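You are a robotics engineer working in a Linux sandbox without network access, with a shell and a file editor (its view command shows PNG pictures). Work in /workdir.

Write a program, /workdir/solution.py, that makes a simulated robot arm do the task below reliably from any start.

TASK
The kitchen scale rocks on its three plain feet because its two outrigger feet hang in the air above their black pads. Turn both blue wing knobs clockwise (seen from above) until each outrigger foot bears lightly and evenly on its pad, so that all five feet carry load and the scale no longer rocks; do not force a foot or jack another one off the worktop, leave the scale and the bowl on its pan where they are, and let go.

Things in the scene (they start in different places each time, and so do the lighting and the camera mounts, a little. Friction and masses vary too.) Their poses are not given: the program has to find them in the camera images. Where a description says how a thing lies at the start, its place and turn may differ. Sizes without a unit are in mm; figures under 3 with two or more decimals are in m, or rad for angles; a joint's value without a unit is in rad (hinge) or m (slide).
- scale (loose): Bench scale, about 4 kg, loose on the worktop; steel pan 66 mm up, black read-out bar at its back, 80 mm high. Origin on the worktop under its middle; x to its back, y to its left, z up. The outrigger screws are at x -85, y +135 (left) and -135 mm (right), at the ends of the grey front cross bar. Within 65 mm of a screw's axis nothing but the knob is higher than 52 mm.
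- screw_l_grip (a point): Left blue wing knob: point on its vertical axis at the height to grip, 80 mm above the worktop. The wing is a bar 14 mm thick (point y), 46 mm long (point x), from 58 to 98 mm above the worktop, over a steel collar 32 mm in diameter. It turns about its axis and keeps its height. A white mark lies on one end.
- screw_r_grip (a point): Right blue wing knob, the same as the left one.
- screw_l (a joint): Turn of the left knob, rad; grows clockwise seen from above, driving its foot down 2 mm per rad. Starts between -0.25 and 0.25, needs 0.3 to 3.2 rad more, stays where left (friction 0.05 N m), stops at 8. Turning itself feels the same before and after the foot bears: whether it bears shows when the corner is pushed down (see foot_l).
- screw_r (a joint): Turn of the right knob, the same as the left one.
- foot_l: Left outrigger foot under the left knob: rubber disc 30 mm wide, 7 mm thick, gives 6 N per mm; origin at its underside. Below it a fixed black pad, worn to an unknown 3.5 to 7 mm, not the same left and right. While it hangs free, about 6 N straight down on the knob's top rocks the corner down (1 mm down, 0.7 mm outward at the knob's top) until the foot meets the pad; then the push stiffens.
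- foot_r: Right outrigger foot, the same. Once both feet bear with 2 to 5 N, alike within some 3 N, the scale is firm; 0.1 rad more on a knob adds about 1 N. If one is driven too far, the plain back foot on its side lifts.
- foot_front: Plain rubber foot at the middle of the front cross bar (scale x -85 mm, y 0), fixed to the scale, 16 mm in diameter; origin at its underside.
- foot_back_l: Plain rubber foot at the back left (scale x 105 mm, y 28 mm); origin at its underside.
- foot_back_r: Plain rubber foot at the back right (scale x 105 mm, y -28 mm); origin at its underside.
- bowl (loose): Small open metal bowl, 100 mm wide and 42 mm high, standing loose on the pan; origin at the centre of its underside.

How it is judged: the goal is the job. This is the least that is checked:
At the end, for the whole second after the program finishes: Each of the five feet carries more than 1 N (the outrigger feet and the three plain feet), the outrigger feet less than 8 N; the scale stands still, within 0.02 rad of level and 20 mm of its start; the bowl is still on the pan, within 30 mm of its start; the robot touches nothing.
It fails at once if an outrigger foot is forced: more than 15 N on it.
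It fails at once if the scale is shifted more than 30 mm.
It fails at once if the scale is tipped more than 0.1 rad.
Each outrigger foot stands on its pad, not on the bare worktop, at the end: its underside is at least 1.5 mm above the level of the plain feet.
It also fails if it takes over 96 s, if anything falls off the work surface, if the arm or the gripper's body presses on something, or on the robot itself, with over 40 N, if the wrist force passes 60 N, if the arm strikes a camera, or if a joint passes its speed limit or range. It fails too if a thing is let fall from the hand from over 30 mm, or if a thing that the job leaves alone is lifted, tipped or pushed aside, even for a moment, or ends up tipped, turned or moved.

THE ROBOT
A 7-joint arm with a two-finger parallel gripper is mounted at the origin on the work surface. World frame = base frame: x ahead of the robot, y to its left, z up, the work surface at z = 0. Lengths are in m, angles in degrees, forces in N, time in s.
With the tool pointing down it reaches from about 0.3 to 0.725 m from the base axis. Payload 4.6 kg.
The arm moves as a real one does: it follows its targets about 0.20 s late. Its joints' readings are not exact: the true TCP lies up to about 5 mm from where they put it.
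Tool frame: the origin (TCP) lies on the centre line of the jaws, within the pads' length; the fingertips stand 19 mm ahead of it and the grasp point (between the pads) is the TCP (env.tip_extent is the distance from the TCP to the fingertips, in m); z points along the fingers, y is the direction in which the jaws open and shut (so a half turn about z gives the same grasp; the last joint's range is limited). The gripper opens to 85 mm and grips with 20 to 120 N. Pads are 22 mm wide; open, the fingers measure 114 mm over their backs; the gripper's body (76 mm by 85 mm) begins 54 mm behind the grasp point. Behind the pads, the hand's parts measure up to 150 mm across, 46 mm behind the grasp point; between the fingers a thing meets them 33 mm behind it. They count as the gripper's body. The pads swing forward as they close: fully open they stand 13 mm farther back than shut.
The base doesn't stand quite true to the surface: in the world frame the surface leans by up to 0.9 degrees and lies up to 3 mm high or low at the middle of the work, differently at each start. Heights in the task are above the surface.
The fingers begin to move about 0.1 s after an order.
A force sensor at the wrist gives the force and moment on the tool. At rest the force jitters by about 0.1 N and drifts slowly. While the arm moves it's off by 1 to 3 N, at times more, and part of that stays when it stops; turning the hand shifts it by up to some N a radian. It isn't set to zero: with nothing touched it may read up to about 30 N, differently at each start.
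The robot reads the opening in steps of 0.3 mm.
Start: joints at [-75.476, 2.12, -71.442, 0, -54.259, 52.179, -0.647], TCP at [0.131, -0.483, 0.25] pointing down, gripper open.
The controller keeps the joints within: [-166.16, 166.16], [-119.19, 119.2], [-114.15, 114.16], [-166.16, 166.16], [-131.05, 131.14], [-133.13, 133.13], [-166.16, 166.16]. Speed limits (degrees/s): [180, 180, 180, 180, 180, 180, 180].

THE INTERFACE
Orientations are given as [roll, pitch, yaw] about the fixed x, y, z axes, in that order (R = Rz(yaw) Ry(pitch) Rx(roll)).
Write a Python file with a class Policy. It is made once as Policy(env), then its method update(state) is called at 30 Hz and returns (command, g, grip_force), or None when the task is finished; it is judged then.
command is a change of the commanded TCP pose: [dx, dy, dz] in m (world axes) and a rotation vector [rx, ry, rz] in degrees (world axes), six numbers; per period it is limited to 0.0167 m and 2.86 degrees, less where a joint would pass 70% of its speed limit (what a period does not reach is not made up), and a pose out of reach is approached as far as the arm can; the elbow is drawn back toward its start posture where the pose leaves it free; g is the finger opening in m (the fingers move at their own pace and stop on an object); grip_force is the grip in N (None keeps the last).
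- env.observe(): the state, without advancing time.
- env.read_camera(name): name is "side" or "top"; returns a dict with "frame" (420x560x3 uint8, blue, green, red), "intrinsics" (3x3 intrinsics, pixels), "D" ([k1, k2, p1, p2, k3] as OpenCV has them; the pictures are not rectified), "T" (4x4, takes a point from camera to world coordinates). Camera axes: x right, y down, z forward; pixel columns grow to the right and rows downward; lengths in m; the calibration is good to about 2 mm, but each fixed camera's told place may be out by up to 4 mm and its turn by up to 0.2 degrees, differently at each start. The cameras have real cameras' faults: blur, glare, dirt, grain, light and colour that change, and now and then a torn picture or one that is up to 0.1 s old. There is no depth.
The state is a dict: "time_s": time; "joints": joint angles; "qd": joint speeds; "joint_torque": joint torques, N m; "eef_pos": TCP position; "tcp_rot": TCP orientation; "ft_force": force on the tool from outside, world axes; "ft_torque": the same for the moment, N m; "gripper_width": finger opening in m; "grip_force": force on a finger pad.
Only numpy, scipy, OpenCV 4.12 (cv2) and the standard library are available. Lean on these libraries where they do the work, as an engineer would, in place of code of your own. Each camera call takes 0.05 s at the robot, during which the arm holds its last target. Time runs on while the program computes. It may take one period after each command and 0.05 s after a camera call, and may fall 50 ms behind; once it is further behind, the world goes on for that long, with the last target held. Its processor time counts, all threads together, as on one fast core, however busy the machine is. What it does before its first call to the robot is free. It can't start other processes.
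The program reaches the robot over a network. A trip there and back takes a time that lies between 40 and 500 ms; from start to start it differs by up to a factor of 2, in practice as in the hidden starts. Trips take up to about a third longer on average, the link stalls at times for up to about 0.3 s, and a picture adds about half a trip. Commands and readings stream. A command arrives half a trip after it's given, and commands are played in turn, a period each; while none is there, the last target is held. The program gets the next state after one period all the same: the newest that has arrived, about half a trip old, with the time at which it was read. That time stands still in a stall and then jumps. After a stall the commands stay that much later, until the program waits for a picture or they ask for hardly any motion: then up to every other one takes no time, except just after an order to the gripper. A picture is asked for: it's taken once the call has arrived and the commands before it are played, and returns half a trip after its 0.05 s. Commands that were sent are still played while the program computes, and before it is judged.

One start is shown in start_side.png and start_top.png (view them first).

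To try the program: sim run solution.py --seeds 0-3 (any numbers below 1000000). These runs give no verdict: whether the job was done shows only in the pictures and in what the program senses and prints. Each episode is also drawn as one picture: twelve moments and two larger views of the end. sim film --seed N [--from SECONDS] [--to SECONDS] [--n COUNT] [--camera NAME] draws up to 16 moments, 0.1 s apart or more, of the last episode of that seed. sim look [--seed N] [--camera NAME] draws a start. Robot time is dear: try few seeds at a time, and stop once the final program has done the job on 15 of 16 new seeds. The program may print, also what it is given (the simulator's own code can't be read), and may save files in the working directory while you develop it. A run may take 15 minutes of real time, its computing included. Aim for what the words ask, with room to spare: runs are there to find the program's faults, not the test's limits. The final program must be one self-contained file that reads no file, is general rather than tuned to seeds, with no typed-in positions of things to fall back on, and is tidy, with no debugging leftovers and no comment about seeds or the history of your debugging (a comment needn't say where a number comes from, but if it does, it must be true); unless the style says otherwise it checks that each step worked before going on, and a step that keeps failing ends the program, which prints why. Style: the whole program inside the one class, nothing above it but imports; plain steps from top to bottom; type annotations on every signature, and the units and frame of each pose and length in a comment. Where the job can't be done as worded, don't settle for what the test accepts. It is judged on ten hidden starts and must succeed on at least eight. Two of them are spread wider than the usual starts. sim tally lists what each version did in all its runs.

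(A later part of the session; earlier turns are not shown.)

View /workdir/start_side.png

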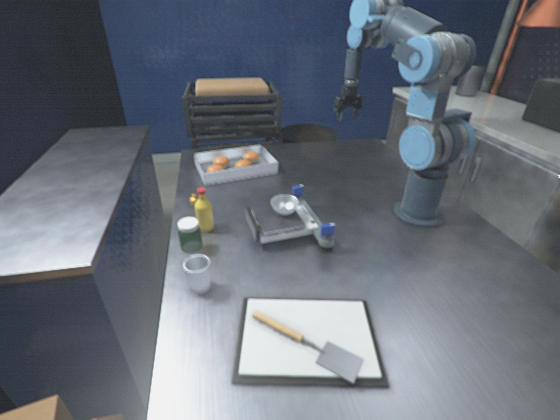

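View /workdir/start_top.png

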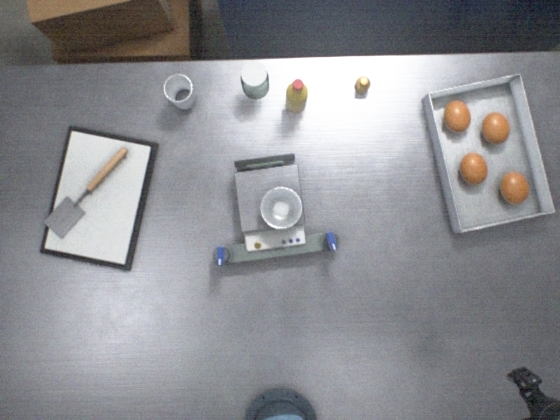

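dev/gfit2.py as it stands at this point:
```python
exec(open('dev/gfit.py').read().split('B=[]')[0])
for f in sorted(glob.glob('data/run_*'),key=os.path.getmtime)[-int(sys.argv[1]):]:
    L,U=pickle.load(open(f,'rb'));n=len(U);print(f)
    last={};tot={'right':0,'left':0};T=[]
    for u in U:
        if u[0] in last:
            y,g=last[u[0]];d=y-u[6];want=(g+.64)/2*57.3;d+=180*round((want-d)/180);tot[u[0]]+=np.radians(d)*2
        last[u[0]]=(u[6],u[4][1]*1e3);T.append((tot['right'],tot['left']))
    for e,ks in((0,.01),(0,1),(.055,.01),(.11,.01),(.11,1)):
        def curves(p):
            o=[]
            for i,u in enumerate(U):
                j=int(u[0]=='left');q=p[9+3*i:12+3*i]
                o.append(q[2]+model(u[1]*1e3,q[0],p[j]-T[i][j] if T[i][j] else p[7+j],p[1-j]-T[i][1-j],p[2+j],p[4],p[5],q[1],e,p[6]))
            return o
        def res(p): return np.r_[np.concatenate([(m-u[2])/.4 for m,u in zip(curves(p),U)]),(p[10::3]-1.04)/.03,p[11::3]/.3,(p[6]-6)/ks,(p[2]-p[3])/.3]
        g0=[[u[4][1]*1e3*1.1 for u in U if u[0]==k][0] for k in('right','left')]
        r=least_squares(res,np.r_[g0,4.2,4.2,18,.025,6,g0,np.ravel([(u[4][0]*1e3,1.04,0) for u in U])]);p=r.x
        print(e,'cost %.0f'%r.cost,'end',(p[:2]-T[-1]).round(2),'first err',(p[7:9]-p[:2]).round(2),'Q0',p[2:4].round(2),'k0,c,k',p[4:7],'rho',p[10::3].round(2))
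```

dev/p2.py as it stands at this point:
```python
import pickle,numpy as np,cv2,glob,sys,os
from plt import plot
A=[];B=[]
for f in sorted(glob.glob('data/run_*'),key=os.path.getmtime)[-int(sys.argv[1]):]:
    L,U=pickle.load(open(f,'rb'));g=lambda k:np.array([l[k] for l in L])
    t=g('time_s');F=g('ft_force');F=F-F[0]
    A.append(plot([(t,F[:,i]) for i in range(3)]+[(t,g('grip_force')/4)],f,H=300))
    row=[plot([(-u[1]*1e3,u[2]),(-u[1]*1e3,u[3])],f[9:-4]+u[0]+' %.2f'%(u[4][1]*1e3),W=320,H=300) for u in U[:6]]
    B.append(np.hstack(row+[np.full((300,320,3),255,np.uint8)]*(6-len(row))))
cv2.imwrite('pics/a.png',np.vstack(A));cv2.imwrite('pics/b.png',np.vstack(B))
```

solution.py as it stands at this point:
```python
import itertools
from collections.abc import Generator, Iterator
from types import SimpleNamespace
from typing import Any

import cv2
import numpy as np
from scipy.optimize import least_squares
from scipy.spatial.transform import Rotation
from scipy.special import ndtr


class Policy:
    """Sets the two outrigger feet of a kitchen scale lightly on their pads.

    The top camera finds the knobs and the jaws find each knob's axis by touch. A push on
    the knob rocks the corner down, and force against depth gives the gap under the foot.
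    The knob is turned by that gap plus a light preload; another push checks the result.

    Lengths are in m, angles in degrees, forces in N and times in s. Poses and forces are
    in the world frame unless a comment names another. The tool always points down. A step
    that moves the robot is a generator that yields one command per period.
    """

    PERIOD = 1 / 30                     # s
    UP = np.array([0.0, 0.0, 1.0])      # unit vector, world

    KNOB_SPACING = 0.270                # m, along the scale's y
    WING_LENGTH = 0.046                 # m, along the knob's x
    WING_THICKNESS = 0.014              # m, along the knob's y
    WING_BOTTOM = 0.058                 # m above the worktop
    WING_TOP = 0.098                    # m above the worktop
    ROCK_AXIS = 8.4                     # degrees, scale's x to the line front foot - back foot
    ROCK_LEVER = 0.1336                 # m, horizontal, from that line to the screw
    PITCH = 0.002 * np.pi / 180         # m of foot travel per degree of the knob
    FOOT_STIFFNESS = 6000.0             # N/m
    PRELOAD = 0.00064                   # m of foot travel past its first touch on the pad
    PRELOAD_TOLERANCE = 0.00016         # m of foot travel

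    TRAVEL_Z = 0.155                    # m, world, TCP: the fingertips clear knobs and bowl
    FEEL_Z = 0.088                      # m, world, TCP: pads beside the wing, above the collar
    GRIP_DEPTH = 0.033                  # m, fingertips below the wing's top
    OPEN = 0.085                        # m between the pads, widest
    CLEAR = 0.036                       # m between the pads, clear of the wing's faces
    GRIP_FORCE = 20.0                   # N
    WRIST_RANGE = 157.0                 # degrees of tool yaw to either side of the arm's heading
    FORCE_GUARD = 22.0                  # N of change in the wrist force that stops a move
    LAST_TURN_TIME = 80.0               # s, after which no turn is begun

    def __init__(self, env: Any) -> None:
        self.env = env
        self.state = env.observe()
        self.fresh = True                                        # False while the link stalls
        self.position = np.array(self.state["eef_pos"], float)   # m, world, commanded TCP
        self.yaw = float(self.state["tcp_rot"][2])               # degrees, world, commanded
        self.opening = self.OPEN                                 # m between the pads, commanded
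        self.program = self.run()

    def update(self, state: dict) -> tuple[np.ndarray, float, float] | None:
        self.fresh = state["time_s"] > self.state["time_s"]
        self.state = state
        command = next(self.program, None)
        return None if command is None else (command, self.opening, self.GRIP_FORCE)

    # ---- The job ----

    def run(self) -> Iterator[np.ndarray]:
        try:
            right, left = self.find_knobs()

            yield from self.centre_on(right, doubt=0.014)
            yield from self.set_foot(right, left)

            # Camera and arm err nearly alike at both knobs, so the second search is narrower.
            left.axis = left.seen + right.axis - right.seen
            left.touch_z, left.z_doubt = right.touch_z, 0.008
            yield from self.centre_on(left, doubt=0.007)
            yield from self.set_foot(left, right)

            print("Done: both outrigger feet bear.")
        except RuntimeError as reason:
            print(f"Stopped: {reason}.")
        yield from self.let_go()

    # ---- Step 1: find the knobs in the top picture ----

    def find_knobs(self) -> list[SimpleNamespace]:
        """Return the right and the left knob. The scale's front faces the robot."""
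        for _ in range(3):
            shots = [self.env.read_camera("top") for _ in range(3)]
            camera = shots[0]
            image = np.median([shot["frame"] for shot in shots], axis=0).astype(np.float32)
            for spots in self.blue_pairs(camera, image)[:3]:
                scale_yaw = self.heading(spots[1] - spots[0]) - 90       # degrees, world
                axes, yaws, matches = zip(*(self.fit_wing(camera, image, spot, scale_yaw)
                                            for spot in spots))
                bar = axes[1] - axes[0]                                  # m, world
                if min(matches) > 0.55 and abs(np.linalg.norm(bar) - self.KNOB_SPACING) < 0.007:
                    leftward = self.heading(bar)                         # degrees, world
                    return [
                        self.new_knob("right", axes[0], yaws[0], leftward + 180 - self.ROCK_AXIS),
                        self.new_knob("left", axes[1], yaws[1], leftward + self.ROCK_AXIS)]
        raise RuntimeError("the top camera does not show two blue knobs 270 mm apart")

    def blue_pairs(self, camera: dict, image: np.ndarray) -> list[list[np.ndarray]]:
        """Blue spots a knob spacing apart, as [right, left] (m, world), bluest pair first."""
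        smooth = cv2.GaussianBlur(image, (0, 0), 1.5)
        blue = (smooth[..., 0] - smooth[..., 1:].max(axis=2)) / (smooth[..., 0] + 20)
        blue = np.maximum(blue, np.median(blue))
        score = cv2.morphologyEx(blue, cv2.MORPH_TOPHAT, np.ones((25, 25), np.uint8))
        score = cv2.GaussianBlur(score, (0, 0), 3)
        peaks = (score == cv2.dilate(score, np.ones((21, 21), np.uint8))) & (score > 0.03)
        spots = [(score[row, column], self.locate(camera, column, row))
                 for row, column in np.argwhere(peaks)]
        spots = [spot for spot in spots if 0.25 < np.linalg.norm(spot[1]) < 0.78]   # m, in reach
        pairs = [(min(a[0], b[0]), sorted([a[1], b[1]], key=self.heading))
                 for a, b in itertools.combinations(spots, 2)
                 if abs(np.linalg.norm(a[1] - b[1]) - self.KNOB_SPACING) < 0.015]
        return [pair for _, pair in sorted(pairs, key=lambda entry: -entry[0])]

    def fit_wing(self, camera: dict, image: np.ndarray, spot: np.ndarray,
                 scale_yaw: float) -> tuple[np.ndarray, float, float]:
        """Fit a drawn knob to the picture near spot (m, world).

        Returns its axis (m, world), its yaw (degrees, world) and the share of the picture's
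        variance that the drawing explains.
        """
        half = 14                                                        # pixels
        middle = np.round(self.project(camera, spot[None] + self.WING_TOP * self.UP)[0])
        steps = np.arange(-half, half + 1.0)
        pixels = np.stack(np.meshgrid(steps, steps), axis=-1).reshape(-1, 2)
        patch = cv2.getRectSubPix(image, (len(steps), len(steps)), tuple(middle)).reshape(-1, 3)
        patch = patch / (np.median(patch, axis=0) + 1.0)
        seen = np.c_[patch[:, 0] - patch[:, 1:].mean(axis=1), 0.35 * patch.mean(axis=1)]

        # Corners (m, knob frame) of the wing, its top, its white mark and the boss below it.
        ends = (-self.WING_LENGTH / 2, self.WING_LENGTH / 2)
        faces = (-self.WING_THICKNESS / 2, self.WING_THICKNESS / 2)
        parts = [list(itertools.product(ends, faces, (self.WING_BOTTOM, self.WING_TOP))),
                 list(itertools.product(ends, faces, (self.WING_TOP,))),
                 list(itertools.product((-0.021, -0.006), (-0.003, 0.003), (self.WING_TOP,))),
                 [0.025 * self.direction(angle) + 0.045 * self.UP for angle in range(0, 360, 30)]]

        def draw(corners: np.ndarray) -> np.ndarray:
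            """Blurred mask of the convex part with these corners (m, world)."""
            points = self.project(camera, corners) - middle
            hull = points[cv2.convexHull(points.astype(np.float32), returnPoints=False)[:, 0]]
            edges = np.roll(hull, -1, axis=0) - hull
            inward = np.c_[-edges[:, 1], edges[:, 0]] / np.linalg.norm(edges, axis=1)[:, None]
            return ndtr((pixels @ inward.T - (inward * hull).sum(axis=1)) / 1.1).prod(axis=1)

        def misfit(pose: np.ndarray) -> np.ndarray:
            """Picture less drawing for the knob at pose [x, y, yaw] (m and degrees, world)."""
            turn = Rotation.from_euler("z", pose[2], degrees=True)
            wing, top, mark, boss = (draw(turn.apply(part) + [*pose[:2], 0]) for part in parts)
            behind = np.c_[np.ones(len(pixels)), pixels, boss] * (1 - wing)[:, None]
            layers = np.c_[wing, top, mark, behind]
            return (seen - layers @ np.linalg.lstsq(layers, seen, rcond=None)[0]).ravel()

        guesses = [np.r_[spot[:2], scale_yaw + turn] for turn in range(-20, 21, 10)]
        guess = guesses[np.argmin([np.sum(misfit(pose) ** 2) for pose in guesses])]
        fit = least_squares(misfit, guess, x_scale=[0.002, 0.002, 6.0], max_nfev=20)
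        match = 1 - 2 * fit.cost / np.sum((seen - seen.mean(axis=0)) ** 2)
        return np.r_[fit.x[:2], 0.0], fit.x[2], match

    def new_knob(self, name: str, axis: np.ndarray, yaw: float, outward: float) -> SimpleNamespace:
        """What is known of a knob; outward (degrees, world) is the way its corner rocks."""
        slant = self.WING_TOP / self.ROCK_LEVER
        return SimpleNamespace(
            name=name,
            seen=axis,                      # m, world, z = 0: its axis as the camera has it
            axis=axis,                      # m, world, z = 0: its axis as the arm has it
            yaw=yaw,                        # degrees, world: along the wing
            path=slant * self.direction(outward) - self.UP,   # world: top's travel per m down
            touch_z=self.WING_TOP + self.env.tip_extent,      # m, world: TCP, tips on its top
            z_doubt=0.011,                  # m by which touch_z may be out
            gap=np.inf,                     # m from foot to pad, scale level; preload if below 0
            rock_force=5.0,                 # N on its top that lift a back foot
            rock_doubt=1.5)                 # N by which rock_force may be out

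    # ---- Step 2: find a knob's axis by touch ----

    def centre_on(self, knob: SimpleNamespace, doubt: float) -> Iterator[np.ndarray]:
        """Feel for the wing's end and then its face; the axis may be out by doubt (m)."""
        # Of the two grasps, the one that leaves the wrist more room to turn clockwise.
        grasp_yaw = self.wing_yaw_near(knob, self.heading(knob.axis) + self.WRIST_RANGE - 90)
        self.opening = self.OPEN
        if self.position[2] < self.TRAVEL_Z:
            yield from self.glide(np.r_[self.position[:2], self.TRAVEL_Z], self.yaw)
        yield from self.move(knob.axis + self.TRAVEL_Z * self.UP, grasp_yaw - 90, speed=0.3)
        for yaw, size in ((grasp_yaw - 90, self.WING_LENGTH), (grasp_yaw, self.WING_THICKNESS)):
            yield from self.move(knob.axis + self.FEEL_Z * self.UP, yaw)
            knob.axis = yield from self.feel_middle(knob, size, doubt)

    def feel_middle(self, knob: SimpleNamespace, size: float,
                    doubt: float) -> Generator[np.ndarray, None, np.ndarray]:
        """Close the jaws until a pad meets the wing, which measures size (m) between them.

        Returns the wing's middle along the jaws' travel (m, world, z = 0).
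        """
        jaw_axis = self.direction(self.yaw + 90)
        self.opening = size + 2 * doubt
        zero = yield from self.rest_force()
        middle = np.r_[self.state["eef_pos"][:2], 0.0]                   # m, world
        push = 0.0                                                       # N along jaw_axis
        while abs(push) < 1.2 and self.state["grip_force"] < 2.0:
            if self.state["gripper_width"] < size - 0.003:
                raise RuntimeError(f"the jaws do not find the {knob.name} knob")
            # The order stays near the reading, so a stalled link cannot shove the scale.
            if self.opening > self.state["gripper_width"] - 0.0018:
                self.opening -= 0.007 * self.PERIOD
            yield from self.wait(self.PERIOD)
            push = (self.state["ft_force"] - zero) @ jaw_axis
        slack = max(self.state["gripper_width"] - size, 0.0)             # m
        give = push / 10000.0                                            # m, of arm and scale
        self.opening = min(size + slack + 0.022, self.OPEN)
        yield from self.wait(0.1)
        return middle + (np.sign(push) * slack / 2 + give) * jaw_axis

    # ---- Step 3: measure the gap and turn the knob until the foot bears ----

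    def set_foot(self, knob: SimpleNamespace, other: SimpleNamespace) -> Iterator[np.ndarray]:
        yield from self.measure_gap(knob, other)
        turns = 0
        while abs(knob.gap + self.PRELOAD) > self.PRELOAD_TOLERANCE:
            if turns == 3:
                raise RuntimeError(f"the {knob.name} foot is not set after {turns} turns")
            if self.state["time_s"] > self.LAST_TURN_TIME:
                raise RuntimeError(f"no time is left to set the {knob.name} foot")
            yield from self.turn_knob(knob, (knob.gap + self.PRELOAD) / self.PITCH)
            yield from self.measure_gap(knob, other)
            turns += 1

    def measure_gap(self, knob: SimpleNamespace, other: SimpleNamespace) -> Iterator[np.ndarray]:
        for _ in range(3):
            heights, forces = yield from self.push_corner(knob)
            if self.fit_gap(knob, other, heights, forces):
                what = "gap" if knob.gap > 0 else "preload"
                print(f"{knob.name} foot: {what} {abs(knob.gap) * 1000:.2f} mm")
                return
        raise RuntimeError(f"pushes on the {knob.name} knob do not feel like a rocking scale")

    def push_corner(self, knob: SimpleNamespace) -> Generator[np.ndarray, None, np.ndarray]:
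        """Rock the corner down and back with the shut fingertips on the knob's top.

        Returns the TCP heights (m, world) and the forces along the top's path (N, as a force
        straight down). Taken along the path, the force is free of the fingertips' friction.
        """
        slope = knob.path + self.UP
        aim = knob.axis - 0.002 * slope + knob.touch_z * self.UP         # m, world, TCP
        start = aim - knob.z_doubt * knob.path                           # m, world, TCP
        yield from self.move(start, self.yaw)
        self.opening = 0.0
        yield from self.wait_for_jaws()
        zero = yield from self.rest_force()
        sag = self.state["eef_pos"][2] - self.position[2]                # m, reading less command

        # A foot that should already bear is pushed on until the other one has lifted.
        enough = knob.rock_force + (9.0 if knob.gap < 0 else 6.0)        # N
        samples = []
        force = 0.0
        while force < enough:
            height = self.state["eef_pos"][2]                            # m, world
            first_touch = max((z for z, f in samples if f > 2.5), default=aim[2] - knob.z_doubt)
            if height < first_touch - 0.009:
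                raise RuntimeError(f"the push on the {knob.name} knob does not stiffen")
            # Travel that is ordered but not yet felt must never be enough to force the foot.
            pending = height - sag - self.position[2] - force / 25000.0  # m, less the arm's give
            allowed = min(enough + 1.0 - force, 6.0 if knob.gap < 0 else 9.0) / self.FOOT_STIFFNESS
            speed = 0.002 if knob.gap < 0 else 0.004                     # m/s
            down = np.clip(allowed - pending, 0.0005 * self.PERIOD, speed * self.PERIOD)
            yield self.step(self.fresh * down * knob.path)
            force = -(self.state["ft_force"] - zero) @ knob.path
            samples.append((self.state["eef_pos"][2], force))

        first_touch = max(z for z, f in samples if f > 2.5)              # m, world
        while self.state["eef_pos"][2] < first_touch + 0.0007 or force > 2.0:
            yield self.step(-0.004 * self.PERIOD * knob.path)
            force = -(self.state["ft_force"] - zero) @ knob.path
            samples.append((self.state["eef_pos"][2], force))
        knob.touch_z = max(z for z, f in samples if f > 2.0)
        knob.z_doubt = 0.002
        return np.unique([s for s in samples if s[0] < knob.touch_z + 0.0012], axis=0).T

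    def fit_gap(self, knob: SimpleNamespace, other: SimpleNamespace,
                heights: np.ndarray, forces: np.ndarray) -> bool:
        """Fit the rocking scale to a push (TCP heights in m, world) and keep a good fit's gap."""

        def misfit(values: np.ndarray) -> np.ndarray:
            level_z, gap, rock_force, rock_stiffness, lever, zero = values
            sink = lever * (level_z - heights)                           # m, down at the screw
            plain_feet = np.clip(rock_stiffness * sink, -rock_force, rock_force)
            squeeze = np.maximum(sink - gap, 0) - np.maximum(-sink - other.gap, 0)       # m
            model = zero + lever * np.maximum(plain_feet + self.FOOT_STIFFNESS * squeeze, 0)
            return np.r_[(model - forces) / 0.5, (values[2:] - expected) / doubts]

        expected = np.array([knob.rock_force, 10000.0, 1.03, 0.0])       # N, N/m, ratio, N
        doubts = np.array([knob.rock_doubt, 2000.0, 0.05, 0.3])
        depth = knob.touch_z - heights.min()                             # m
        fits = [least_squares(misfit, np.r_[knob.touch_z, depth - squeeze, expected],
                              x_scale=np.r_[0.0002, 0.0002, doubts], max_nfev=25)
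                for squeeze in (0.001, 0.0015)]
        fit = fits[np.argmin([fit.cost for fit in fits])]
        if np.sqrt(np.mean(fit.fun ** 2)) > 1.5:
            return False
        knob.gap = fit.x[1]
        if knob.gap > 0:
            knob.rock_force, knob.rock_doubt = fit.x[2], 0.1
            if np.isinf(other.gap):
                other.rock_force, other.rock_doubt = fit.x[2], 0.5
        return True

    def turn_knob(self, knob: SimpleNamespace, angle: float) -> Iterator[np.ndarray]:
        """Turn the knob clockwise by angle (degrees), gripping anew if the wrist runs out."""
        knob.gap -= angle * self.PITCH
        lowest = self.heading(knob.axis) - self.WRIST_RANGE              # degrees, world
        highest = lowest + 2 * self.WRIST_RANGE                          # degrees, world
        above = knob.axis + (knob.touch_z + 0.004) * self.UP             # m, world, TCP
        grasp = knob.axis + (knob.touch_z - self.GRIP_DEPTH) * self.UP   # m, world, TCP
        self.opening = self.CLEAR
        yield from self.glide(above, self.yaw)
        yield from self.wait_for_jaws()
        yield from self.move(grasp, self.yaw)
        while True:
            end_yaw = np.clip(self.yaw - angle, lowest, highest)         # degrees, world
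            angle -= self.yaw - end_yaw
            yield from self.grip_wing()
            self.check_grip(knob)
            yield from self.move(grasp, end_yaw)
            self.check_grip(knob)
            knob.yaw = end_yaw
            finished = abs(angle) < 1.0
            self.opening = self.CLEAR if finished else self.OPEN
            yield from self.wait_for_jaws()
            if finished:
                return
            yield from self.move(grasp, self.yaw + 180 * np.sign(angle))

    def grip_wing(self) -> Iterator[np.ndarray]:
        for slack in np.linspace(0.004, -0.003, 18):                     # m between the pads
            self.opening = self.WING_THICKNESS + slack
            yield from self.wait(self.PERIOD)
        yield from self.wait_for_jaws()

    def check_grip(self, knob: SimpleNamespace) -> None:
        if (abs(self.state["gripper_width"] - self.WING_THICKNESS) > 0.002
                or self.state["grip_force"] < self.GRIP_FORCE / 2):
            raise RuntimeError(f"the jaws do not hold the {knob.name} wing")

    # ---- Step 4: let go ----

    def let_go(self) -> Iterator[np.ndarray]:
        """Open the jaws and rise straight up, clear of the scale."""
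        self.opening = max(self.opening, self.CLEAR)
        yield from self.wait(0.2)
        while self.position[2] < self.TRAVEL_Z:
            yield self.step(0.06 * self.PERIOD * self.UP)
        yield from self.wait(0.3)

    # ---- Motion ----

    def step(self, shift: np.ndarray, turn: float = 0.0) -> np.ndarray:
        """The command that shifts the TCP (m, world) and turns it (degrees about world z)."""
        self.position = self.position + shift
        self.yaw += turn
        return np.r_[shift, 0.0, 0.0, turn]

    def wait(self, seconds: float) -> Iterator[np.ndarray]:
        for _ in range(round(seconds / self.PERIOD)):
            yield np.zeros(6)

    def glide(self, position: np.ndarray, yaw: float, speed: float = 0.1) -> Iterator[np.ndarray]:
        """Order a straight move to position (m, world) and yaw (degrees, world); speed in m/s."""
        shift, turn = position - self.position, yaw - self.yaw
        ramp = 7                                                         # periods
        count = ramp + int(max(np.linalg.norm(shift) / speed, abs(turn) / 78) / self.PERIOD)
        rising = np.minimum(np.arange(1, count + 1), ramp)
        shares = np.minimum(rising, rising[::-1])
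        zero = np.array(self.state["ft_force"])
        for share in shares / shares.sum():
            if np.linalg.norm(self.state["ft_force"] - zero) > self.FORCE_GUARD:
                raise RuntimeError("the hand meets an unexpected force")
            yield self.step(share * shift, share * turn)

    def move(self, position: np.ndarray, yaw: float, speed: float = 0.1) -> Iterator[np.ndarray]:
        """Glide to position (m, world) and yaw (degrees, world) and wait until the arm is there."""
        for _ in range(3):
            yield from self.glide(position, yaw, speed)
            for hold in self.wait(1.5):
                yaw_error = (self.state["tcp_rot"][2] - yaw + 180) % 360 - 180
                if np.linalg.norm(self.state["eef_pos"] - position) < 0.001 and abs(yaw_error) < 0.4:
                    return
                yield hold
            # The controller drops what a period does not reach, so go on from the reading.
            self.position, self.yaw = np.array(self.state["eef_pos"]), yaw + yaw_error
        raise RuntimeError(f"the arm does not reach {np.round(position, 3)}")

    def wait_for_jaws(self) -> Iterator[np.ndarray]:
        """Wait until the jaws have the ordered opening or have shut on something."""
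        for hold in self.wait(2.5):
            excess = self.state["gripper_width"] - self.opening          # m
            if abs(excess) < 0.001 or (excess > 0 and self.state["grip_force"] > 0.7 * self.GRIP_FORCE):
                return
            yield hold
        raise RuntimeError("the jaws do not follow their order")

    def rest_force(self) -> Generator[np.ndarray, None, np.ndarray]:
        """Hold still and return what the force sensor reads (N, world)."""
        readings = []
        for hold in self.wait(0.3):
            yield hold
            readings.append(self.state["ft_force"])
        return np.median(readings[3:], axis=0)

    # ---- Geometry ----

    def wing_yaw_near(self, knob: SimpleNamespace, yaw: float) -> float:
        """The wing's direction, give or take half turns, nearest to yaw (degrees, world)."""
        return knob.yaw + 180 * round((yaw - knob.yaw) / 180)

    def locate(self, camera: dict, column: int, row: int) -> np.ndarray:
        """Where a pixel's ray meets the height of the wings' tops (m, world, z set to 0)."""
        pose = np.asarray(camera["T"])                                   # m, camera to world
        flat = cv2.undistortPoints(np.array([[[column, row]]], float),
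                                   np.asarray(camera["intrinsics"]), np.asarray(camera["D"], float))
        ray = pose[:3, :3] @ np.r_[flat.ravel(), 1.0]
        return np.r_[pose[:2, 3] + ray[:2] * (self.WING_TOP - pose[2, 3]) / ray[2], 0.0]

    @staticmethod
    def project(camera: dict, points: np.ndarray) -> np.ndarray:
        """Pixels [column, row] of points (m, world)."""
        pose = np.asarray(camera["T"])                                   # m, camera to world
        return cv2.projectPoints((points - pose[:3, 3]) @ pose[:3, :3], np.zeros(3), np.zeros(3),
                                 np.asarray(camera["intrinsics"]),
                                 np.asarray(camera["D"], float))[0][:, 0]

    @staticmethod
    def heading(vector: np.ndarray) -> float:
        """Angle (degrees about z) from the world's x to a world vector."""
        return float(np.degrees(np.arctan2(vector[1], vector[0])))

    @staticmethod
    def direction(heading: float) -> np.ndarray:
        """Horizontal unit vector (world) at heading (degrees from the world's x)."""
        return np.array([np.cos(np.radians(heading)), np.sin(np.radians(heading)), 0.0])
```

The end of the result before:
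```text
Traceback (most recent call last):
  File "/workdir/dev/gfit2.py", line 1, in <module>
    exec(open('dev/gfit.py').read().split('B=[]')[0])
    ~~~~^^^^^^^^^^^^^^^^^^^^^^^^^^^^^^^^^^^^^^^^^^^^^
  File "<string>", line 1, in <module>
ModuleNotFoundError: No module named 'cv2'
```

```bash
cd /workdir; python3 dev/gfit2.py 3
```

```text
data/run_603827595.pkl
0 cost 94 end [-0.74 -1.09] first err [ 0.04 -0.16] Q0 [4.05 4.13] k0,c,k [15.776  0.013  6.   ] rho [1.07 1.06 1.05 1.02 1.03 1.04]
0 cost 93 end [-0.67 -1.01] first err [-0.07 -0.34] Q0 [4.16 4.21] k0,c,k [18.271  0.017  6.413] rho [1.05 1.06 1.04 1.03 1.04 1.04]
0.055 cost 95 end [-0.65 -1.  ] first err [-0.01 -0.2 ] Q0 [4.15 4.22] k0,c,k [18.306  0.019  6.   ] rho [1.04 1.06 1.03 1.03 1.04 1.07]
0.11 cost 102 end [-0.57 -0.95] first err [-0.05 -0.21] Q0 [4.27 4.31] k0,c,k [22.07   0.024  6.   ] rho [1.02 1.06 1.   1.04 1.05 1.09]
0.11 cost 102 end [-0.55 -0.93] first err [-0.09 -0.27] Q0 [4.32 4.34] k0,c,k [23.599  0.025  6.172] rho [1.01 1.05 1.   1.04 1.04 1.09]
data/run_603827591.pkl
0 cost 96 end [-0.94 -0.52] first err [-0.25 -0.04] Q0 [4.02 4.57] k0,c,k [18.039  0.019  6.002] rho [1.04 1.09 1.07 1.07 1.05 1.06 1.05 1.05]
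0 cost 88 end [-0.79 -0.43] first err [-0.56 -0.3 ] Q0 [4.3  4.73] k0,c,k [24.614  0.026  6.891] rho [1.   1.08 1.05 1.04 1.05 1.04 1.04 1.04]
0.055 cost 91 end [-0.85 -0.42] first err [-0.28 -0.16] Q0 [4.21 4.72] k0,c,k [20.426  0.023  6.001] rho [1.01 1.08 1.06 1.05 1.06 1.06 1.06 1.05]
0.11 cost 95 end [-0.77 -0.34] first err [-0.3  -0.21] Q0 [4.39 4.81] k0,c,k [23.086  0.027  6.   ] rho [0.98 1.07 1.05 1.02 1.07 1.06 1.07 1.04]
0.11 cost 95 end [-0.76 -0.33] first err [-0.31 -0.23] Q0 [4.4  4.82] k0,c,k [23.334  0.027  6.065] rho [0.98 1.06 1.04 1.02 1.07 1.05 1.07 1.04]
data/run_603827617.pkl
0 cost 86 end [-0.94 -0.37] first err [-0.22  0.17] Q0 [4.06 4.06] k0,c,k [15.785  0.015  6.001] rho [1.07 1.06 1.05 1.1  1.05 1.03 1.05 1.03]
0 cost 81 end [-0.81 -0.28] first err [-0.46 -0.03] Q0 [4.27 4.29] k0,c,k [20.927  0.023  6.867] rho [1.03 1.06 1.04 1.07 1.04 1.02 1.05 1.02]
0.055 cost 78 end [-0.84 -0.24] first err [-0.25  0.02] Q0 [4.26 4.15] k0,c,k [16.824  0.019  6.001] rho [1.04 1.05 1.04 1.07 1.06 1.04 1.07 1.02]
0.11 cost 79 end [-0.76 -0.18] first err [-0.28 -0.09] Q0 [4.41 4.25] k0,c,k [18.775  0.023  6.   ] rho [1.01 1.04 1.03 1.05 1.07 1.04 1.07 1.03]
0.11 cost 79 end [-0.76 -0.17] first err [-0.29 -0.1 ] Q0 [4.41 4.25] k0,c,k [18.951  0.023  6.034] rho [1.01 1.04 1.03 1.04 1.06 1.04 1.07 1.02]
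```

```bash
cd /workdir; python3 - <<'E'
s=open('solution.py').read()
def rep(a,b):
    global s
    assert s.count(a)==1,a
    s=s.replace(a,b)
def between(a,b,new):
    global s
    i=s.index(a);j=s.index(b,i);s=s[:i]+new+s[j:]
rep("PRELOAD = 0.00064 ","PRELOAD = 0.00062 ")
rep("    PRELOAD_TOLERANCE = 0.00016         # m of foot travel\n","    SET_TOLERANCE = 0.00014             # m of foot travel, when a foot is being set\n    FINAL_TOLERANCE = 0.00022           # m of foot travel, in the last check\n")
rep("WRIST_RANGE = 157.0","WRIST_RANGE = 160.0")
rep("        self.program = self.run()\n","        self.pushes: list[SimpleNamespace] = []\n        self.program = self.run()\n")
between("            yield from self.centre_on(right","        except RuntimeError",'''            yield from self.centre_on(right, doubt=0.013)                # m
            yield from self.measure_gap(right, left)
            yield from self.set_foot(right, left)

            # Camera and arm err nearly alike at both knobs, so the second search is narrower.
            left.axis = left.seen + right.axis - right.seen              # m, world
            left.touch_z, left.z_doubt = right.touch_z, 0.008            # m, world
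            yield from self.centre_on(left, doubt=0.006)                 # m
            yield from self.measure_gap(left, right)
            yield from self.set_foot(left, right)

            # The pushes on the left knob have measured the right foot once more.
            if abs(right.gap + self.PRELOAD) > self.FINAL_TOLERANCE:
                yield from self.travel_to(right, right.yaw)
                yield from self.set_foot(right, left)
            print(f"Done: the right foot is pressed in by {-1000 * right.gap:.2f} mm, "
                  f"the left by {-1000 * left.gap:.2f} mm.")
''')
between("            gap=np.inf,","    # ---- Step 2",'''            gap=0.010,                      # m from foot to pad, scale level; preload if below 0
            driven=0.0,                     # m that the foot has been screwed down
            rock_force=5.0)                 # N on its top that lift a back foot

''')
between("        grasp_yaw = self.wing_yaw_near","        for yaw, size in",'''        highest = self.heading(knob.axis) + self.WRIST_RANGE             # degrees, world
        knob.yaw = highest - (highest - knob.yaw) % 180
        yield from self.travel_to(knob, knob.yaw - 90)
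''')
rep("((grasp_yaw - 90, self.WING_LENGTH), (grasp_yaw, self","((knob.yaw - 90, self.WING_LENGTH), (knob.yaw, self")
between("    def wing_yaw_near","    def locate","")
rep('''        slack = max(self.state["gripper_width"] - size, 0.0)             # m
''','''        # A wing that lies a little askew meets the pad early.
        slack = max(self.state["gripper_width"] - size - 0.0008, 0.0)    # m
''')
between("    def set_foot","    def push_corner",'''    def set_foot(self, knob: SimpleNamespace, other: SimpleNamespace) -> Iterator[np.ndarray]:
        for _ in range(3):
            if self.state["time_s"] > self.LAST_TURN_TIME:
                raise RuntimeError(f"no time is left to set the {knob.name} foot")
            yield from self.turn_knob(knob, knob.gap + self.PRELOAD)
            yield from self.measure_gap(knob, other)
            if abs(knob.gap + self.PRELOAD) < self.SET_TOLERANCE:
                return
        raise RuntimeError(f"the {knob.name} foot is not set after three turns")

    def measure_gap(self, knob: SimpleNamespace, other: SimpleNamespace) -> Iterator[np.ndarray]:
        for _ in range(3):
            heights, forces = yield from self.push_corner(knob)
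            if self.fit_gaps(knob, other, heights, forces):
                what = "gap" if knob.gap > 0 else "preload"
                print(f"{knob.name} foot: {what} {abs(knob.gap) * 1000:.2f} mm")
                return
        raise RuntimeError(f"pushes on the {knob.name} knob do not feel like a rocking scale")

''')
between("    def fit_gap(","    def grip_wing",'''    def fit_gaps(self, knob: SimpleNamespace, other: SimpleNamespace,
                 heights: np.ndarray, forces: np.ndarray) -> bool:
        """Fit both gaps to this push (TCP heights in m, world) and all earlier ones.

        Returns False, and keeps nothing, if the push does not fit.
        """
        pushes = self.pushes + [SimpleNamespace(
            knob=knob, heights=heights, forces=forces, touch_z=knob.touch_z,
            driven=np.array([knob.driven, other.driven]))]
        driven = pushes[-1].driven                                       # m
        gap = knob.gap if knob.driven else knob.touch_z - heights.min() - 0.0008     # m

        # Each unknown as (expected value, doubt).
        unknowns = [(gap, 0.002), (other.gap, 0.002),                    # m, the gaps now
                    (4.5, 1.0), (0.0, 0.15),                             # N, rock force and its skew
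                    (18000.0, 2000.0), (2e-5, 2e-6)]                     # N/m and m/N, see push_force
        for push in pushes:
            unknowns += [(push.touch_z, 0.001),                          # m, world, level_z
                         (1.055, 0.015 if push.driven[0] else 0.005),    # lever
                         (0.0, 0.4),                                     # N, the sensor's zero
                         (0.0, 1e-5 if push.driven[0] else 2e-4)]        # m, this push's gap error
        expected, doubts = np.array(unknowns).T

        def misfit(deviations: np.ndarray) -> np.ndarray:
            values = expected + doubts * deviations
            rock_forces = values[2] + np.array([values[3], -values[3]])
            parts = [deviations]
            for push, (level_z, lever, zero, error) in zip(pushes, values[6:].reshape(-1, 4)):
                order = [0, 1] if push.knob is knob else [1, 0]
                gaps = (values[:2] + driven)[order] - push.driven + [error, 0.0]
                model = self.push_force(level_z - push.heights, gaps, rock_forces[order],
                                        values[4], values[5], lever)
                parts.append((model + zero - push.forces) / 0.5)
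            return np.concatenate(parts)

        fit = least_squares(misfit, np.zeros(len(expected)), max_nfev=25, ftol=1e-4)
        if np.sqrt(np.mean(fit.fun[-len(forces):] ** 2)) > 1.5:
            return False
        knob.gap, other.gap, rock_force, skew = (expected + doubts * fit.x)[:4]
        knob.rock_force, other.rock_force = rock_force + skew, rock_force - skew
        self.pushes = pushes
        return True

    def push_force(self, depths: np.ndarray, gaps: np.ndarray, rock_forces: np.ndarray,
                   rock_stiffness: float, tip_give: float, lever: float) -> np.ndarray:
        """The force (N) with the fingertips at depths (m) below the level scale's knob top.

        gaps (m) and rock_forces (N) are the pushed side's, then the other's. The plain feet
        resist with rock_stiffness (N/m) until a back foot lifts. The fingertips yield by
        tip_give (m/N) and bear on the wing's inner edge: the screw sinks lever times as far.
        """
        sink = np.linspace(-0.003, 0.011, 561)                           # m, down at the screw
        # A tilted foot bears toward its lower rim, which changes its arm.
        rim = 0.055 * np.tanh(sink / 3e-5)
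        near = (1 + rim) * np.maximum((1 + rim) * sink - gaps[0], 0)     # m
        far = (1 - rim) * np.maximum(-(1 - rim) * sink - gaps[1], 0)     # m
        plain_feet = np.clip(rock_stiffness * sink, -rock_forces[1], rock_forces[0])
        force = lever * np.maximum(plain_feet + self.FOOT_STIFFNESS * (near - far), 0)
        return np.interp(depths, sink / lever + tip_give * force, force)

    def turn_knob(self, knob: SimpleNamespace, travel: float) -> Iterator[np.ndarray]:
        """Screw the foot down by travel (m), gripping anew if the wrist runs out of range."""
        angle = travel / self.PITCH                                      # degrees, clockwise
        lowest = self.heading(knob.axis) - self.WRIST_RANGE              # degrees, world
        highest = lowest + 2 * self.WRIST_RANGE                          # degrees, world
        self.opening = self.CLEAR
        yield from self.glide(knob.axis + (knob.touch_z + 0.004) * self.UP, knob.yaw)
        yield from self.wait_for_jaws()
        yield from self.move(knob.axis + (knob.touch_z - self.GRIP_DEPTH) * self.UP, knob.yaw)
        while True:
            knob.yaw = np.clip(self.yaw - angle, lowest, highest)
            angle -= self.yaw - knob.yaw
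            zero = yield from self.rest_force()
            yield from self.yielding(self.grip_wing(), zero)
            self.check_grip(knob)
            yield from self.yielding(self.move(self.position, knob.yaw), zero)
            self.check_grip(knob)
            knob.axis = np.r_[self.position[:2], 0.0]
            finished = abs(angle) < 1.0
            self.opening = self.CLEAR if finished else self.OPEN
            yield from self.wait_for_jaws()
            if finished:
                break
            yield from self.move(self.position, self.yaw + 180 * np.sign(angle))
        knob.driven += travel - angle * self.PITCH
        knob.gap -= travel - angle * self.PITCH

''')
rep('''    def wait_for_jaws(''','''    def travel_to(self, knob: SimpleNamespace, yaw: float) -> Iterator[np.ndarray]:
        """Rise, open the jaws and go above the knob, arriving at yaw (degrees, world)."""
        self.opening = self.OPEN
        if self.position[2] < self.TRAVEL_Z:
            yield from self.glide(np.r_[self.position[:2], self.TRAVEL_Z], self.yaw)
        yield from self.move(knob.axis + self.TRAVEL_Z * self.UP, yaw, speed=0.3)

    def yielding(self, commands: Iterator[np.ndarray], zero: np.ndarray) -> Iterator[np.ndarray]:
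        """Play commands while giving way to any force beyond the reading zero (N, world)."""
        for command in commands:
            load = self.state["ft_force"] - zero                         # N, world
            velocity = 0.00015 * (load - np.clip(load, -1.0, 1.0))       # m/s, world
            yield command + self.step(self.fresh * velocity * self.PERIOD)

    def wait_for_jaws(''')
open('solution.py','w').write(s)

s=open('dev/wrap.py').read()
between("    def fit_gap(","    def let_go",'''    def fit_gaps(s,k,o,h,f):
        r=super().fit_gaps(k,o,h,f); b=_fits[-1]; e=.5*b.fun[-len(f):]
        print('  t %.1f z %.2f gap %.2f other %.2f Q0 %.2f %.2f'%(s.state['time_s'],k.touch_z*1e3,k.gap*1e3,o.gap*1e3,k.rock_force,o.rock_force),'rms %.2f Qmax %.1f'%(np.sqrt(np.mean(e**2)),f.max()),b.x[[4,5,-3]].round(1),b.nfev)
        s.pushes.append((k.name,h,f,f+e,np.array([k.touch_z,k.gap]),o.gap,s.yaw,k.path,k.driven,o.driven)); return r
''')
open('dev/wrap.py','w').write(s)
E
(cat solution.py; echo EXTRA=True; cat dev/wrap.py) > dev/logged.py; sim run dev/logged.py --seeds 3-6 | grep -v "foot: "; python3 dev/p2.py 4
```

View /workdir/pics/a.png

View /workdir/pics/b.png

```text
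seed 3: stopped at 32.13 s: the program stopped with an error, or used up its computing time (32.13 s, 0.09 s of it while the program computed)
  peaks (forces smoothed over 0.04 s; joint_speed as a share of its limit): {'wrist_N': 10.99, 'joint_speed': 0.43}
  printed:
    Traceback (most recent call last):
      File "/workdir/dev/logged.py", line 506, in update
        r=super().update(st)
      File "/workdir/dev/logged.py", line 64, in update
        command = next(self.program, None)
      File "/workdir/dev/logged.py", line 75, in run
        yield from self.set_foot(right, left)
      File "/workdir/dev/logged.py", line 235, in set_foot
        yield from self.measure_gap(knob, other)
      File "/workdir/dev/logged.py", line 243, in measure_gap
        if self.fit_gaps(knob, other, heights, forces):
           ~~~~~~~~~~~~~^^^^^^^^^^^^^^^^^^^^^^^^^^^^^^
      File "/workdir/dev/logged.py", line 514, in fit_gaps
        r=super().fit_gaps(k,o,h,f); b=_fits[-1]; e=.5*b.fun[-len(f):]
      File "/workdir/dev/logged.py", line 308, in fit_gaps
        unknowns += [(push.touch_z, 0.001),                          # m, world, level_z
                      ^^^^^^^^^^^^
    AttributeError: 'tuple' object has no attribute 'touch_z'
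      t 13.4 [ 0.535 -0.236] yaw -1 off [-2.9 -0.8]
      t 22.6 z 111.63 gap 3.49 other 10.00 Q0 4.01 4.03 rms 0.29 Qmax 12.4 [-0.1  1.1 -0.7] 10
seed 4: stopped at 31.11 s: the program stopped with an error, or used up its computing time (31.11 s, 0.11 s of it while the program computed)
  peaks (forces smoothed over 0.04 s; joint_speed as a share of its limit): {'wrist_N': 12.58, 'joint_speed': 0.43}
  printed:
    Traceback (most recent call last):
      File "/workdir/dev/logged.py", line 506, in update
        r=super().update(st)
      File "/workdir/dev/logged.py", line 64, in update
        command = next(self.program, None)
      File "/workdir/dev/logged.py", line 75, in run
        yield from self.set_foot(right, left)
      File "/workdir/dev/logged.py", line 235, in set_foot
        yield from self.measure_gap(knob, other)
      File "/workdir/dev/logged.py", line 243, in measure_gap
        if self.fit_gaps(knob, other, heights, forces):
           ~~~~~~~~~~~~~^^^^^^^^^^^^^^^^^^^^^^^^^^^^^^
      File "/workdir/dev/logged.py", line 514, in fit_gaps
        r=super().fit_gaps(k,o,h,f); b=_fits[-1]; e=.5*b.fun[-len(f):]
      File "/workdir/dev/logged.py", line 308, in fit_gaps
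        unknowns += [(push.touch_z, 0.001),                          # m, world, level_z
                      ^^^^^^^^^^^^
    AttributeError: 'tuple' object has no attribute 'touch_z'
      t 14.6 [ 0.474 -0.098] yaw -27 off [-0.1 -1.2]
      t 21.5 z 118.72 gap 2.44 other 10.00 Q0 4.11 4.12 rms 0.18 Qmax 12.3 [-0.1 -0.3  0.2] 8
seed 5: stopped at 30.28 s: the program stopped with an error, or used up its computing time (30.28 s, 0.11 s of it while the program computed)
  peaks (forces smoothed over 0.04 s; joint_speed as a share of its limit): {'wrist_N': 12.71, 'joint_speed': 0.43}
  printed:
    Traceback (most recent call last):
      File "/workdir/dev/logged.py", line 506, in update
        r=super().update(st)
      File "/workdir/dev/logged.py", line 64, in update
        command = next(self.program, None)
      File "/workdir/dev/logged.py", line 75, in run
        yield from self.set_foot(right, left)
      File "/workdir/dev/logged.py", line 235, in set_foot
        yield from self.measure_gap(knob, other)
      File "/workdir/dev/logged.py", line 243, in measure_gap
        if self.fit_gaps(knob, other, heights, forces):
           ~~~~~~~~~~~~~^^^^^^^^^^^^^^^^^^^^^^^^^^^^^^
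      File "/workdir/dev/logged.py", line 514, in fit_gaps
        r=super().fit_gaps(k,o,h,f); b=_fits[-1]; e=.5*b.fun[-len(f):]
      File "/workdir/dev/logged.py", line 308, in fit_gaps
        unknowns += [(push.touch_z, 0.001),                          # m, world, level_z
                      ^^^^^^^^^^^^
    AttributeError: 'tuple' object has no attribute 'touch_z'
      t 14.6 [ 0.477 -0.004] yaw -19 off [-1.  -2.8]
      t 21.7 z 114.41 gap 0.44 other 10.00 Q0 4.52 4.52 rms 0.19 Qmax 12.3 [-0.2 -0.   0.1] 5
seed 6: stopped at 32.54 s: the program stopped with an error, or used up its computing time (32.54 s, 0.07 s of it while the program computed)
  peaks (forces smoothed over 0.04 s; joint_speed as a share of its limit): {'wrist_N': 11.77, 'joint_speed': 0.43}
  printed:
    Traceback (most recent call last):
      File "/workdir/dev/logged.py", line 506, in update
        r=super().update(st)
      File "/workdir/dev/logged.py", line 64, in update
        command = next(self.program, None)
      File "/workdir/dev/logged.py", line 75, in run
        yield from self.set_foot(right, left)
      File "/workdir/dev/logged.py", line 235, in set_foot
        yield from self.measure_gap(knob, other)
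      File "/workdir/dev/logged.py", line 243, in measure_gap
        if self.fit_gaps(knob, other, heights, forces):
           ~~~~~~~~~~~~~^^^^^^^^^^^^^^^^^^^^^^^^^^^^^^
      File "/workdir/dev/logged.py", line 514, in fit_gaps
        r=super().fit_gaps(k,o,h,f); b=_fits[-1]; e=.5*b.fun[-len(f):]
      File "/workdir/dev/logged.py", line 308, in fit_gaps
        unknowns += [(push.touch_z, 0.001),                          # m, world, level_z
                      ^^^^^^^^^^^^
    AttributeError: 'tuple' object has no attribute 'touch_z'
      t 14.6 [ 0.508 -0.218] yaw 2 off [-2.1  0.1]
      t 22.8 z 117.20 gap 3.54 other 10.00 Q0 4.93 4.91 rms 0.29 Qmax 12.4 [-0.1  0.8 -0.5] 5
seed 3 drawn, picture: /workdir/pics/film_18_3.png
seed 4 drawn, picture: /workdir/pics/film_18_4.png
seed 5 drawn, picture: /workdir/pics/film_18_5.png
seed 6 drawn, picture: /workdir/pics/film_18_6.png
4 run
```

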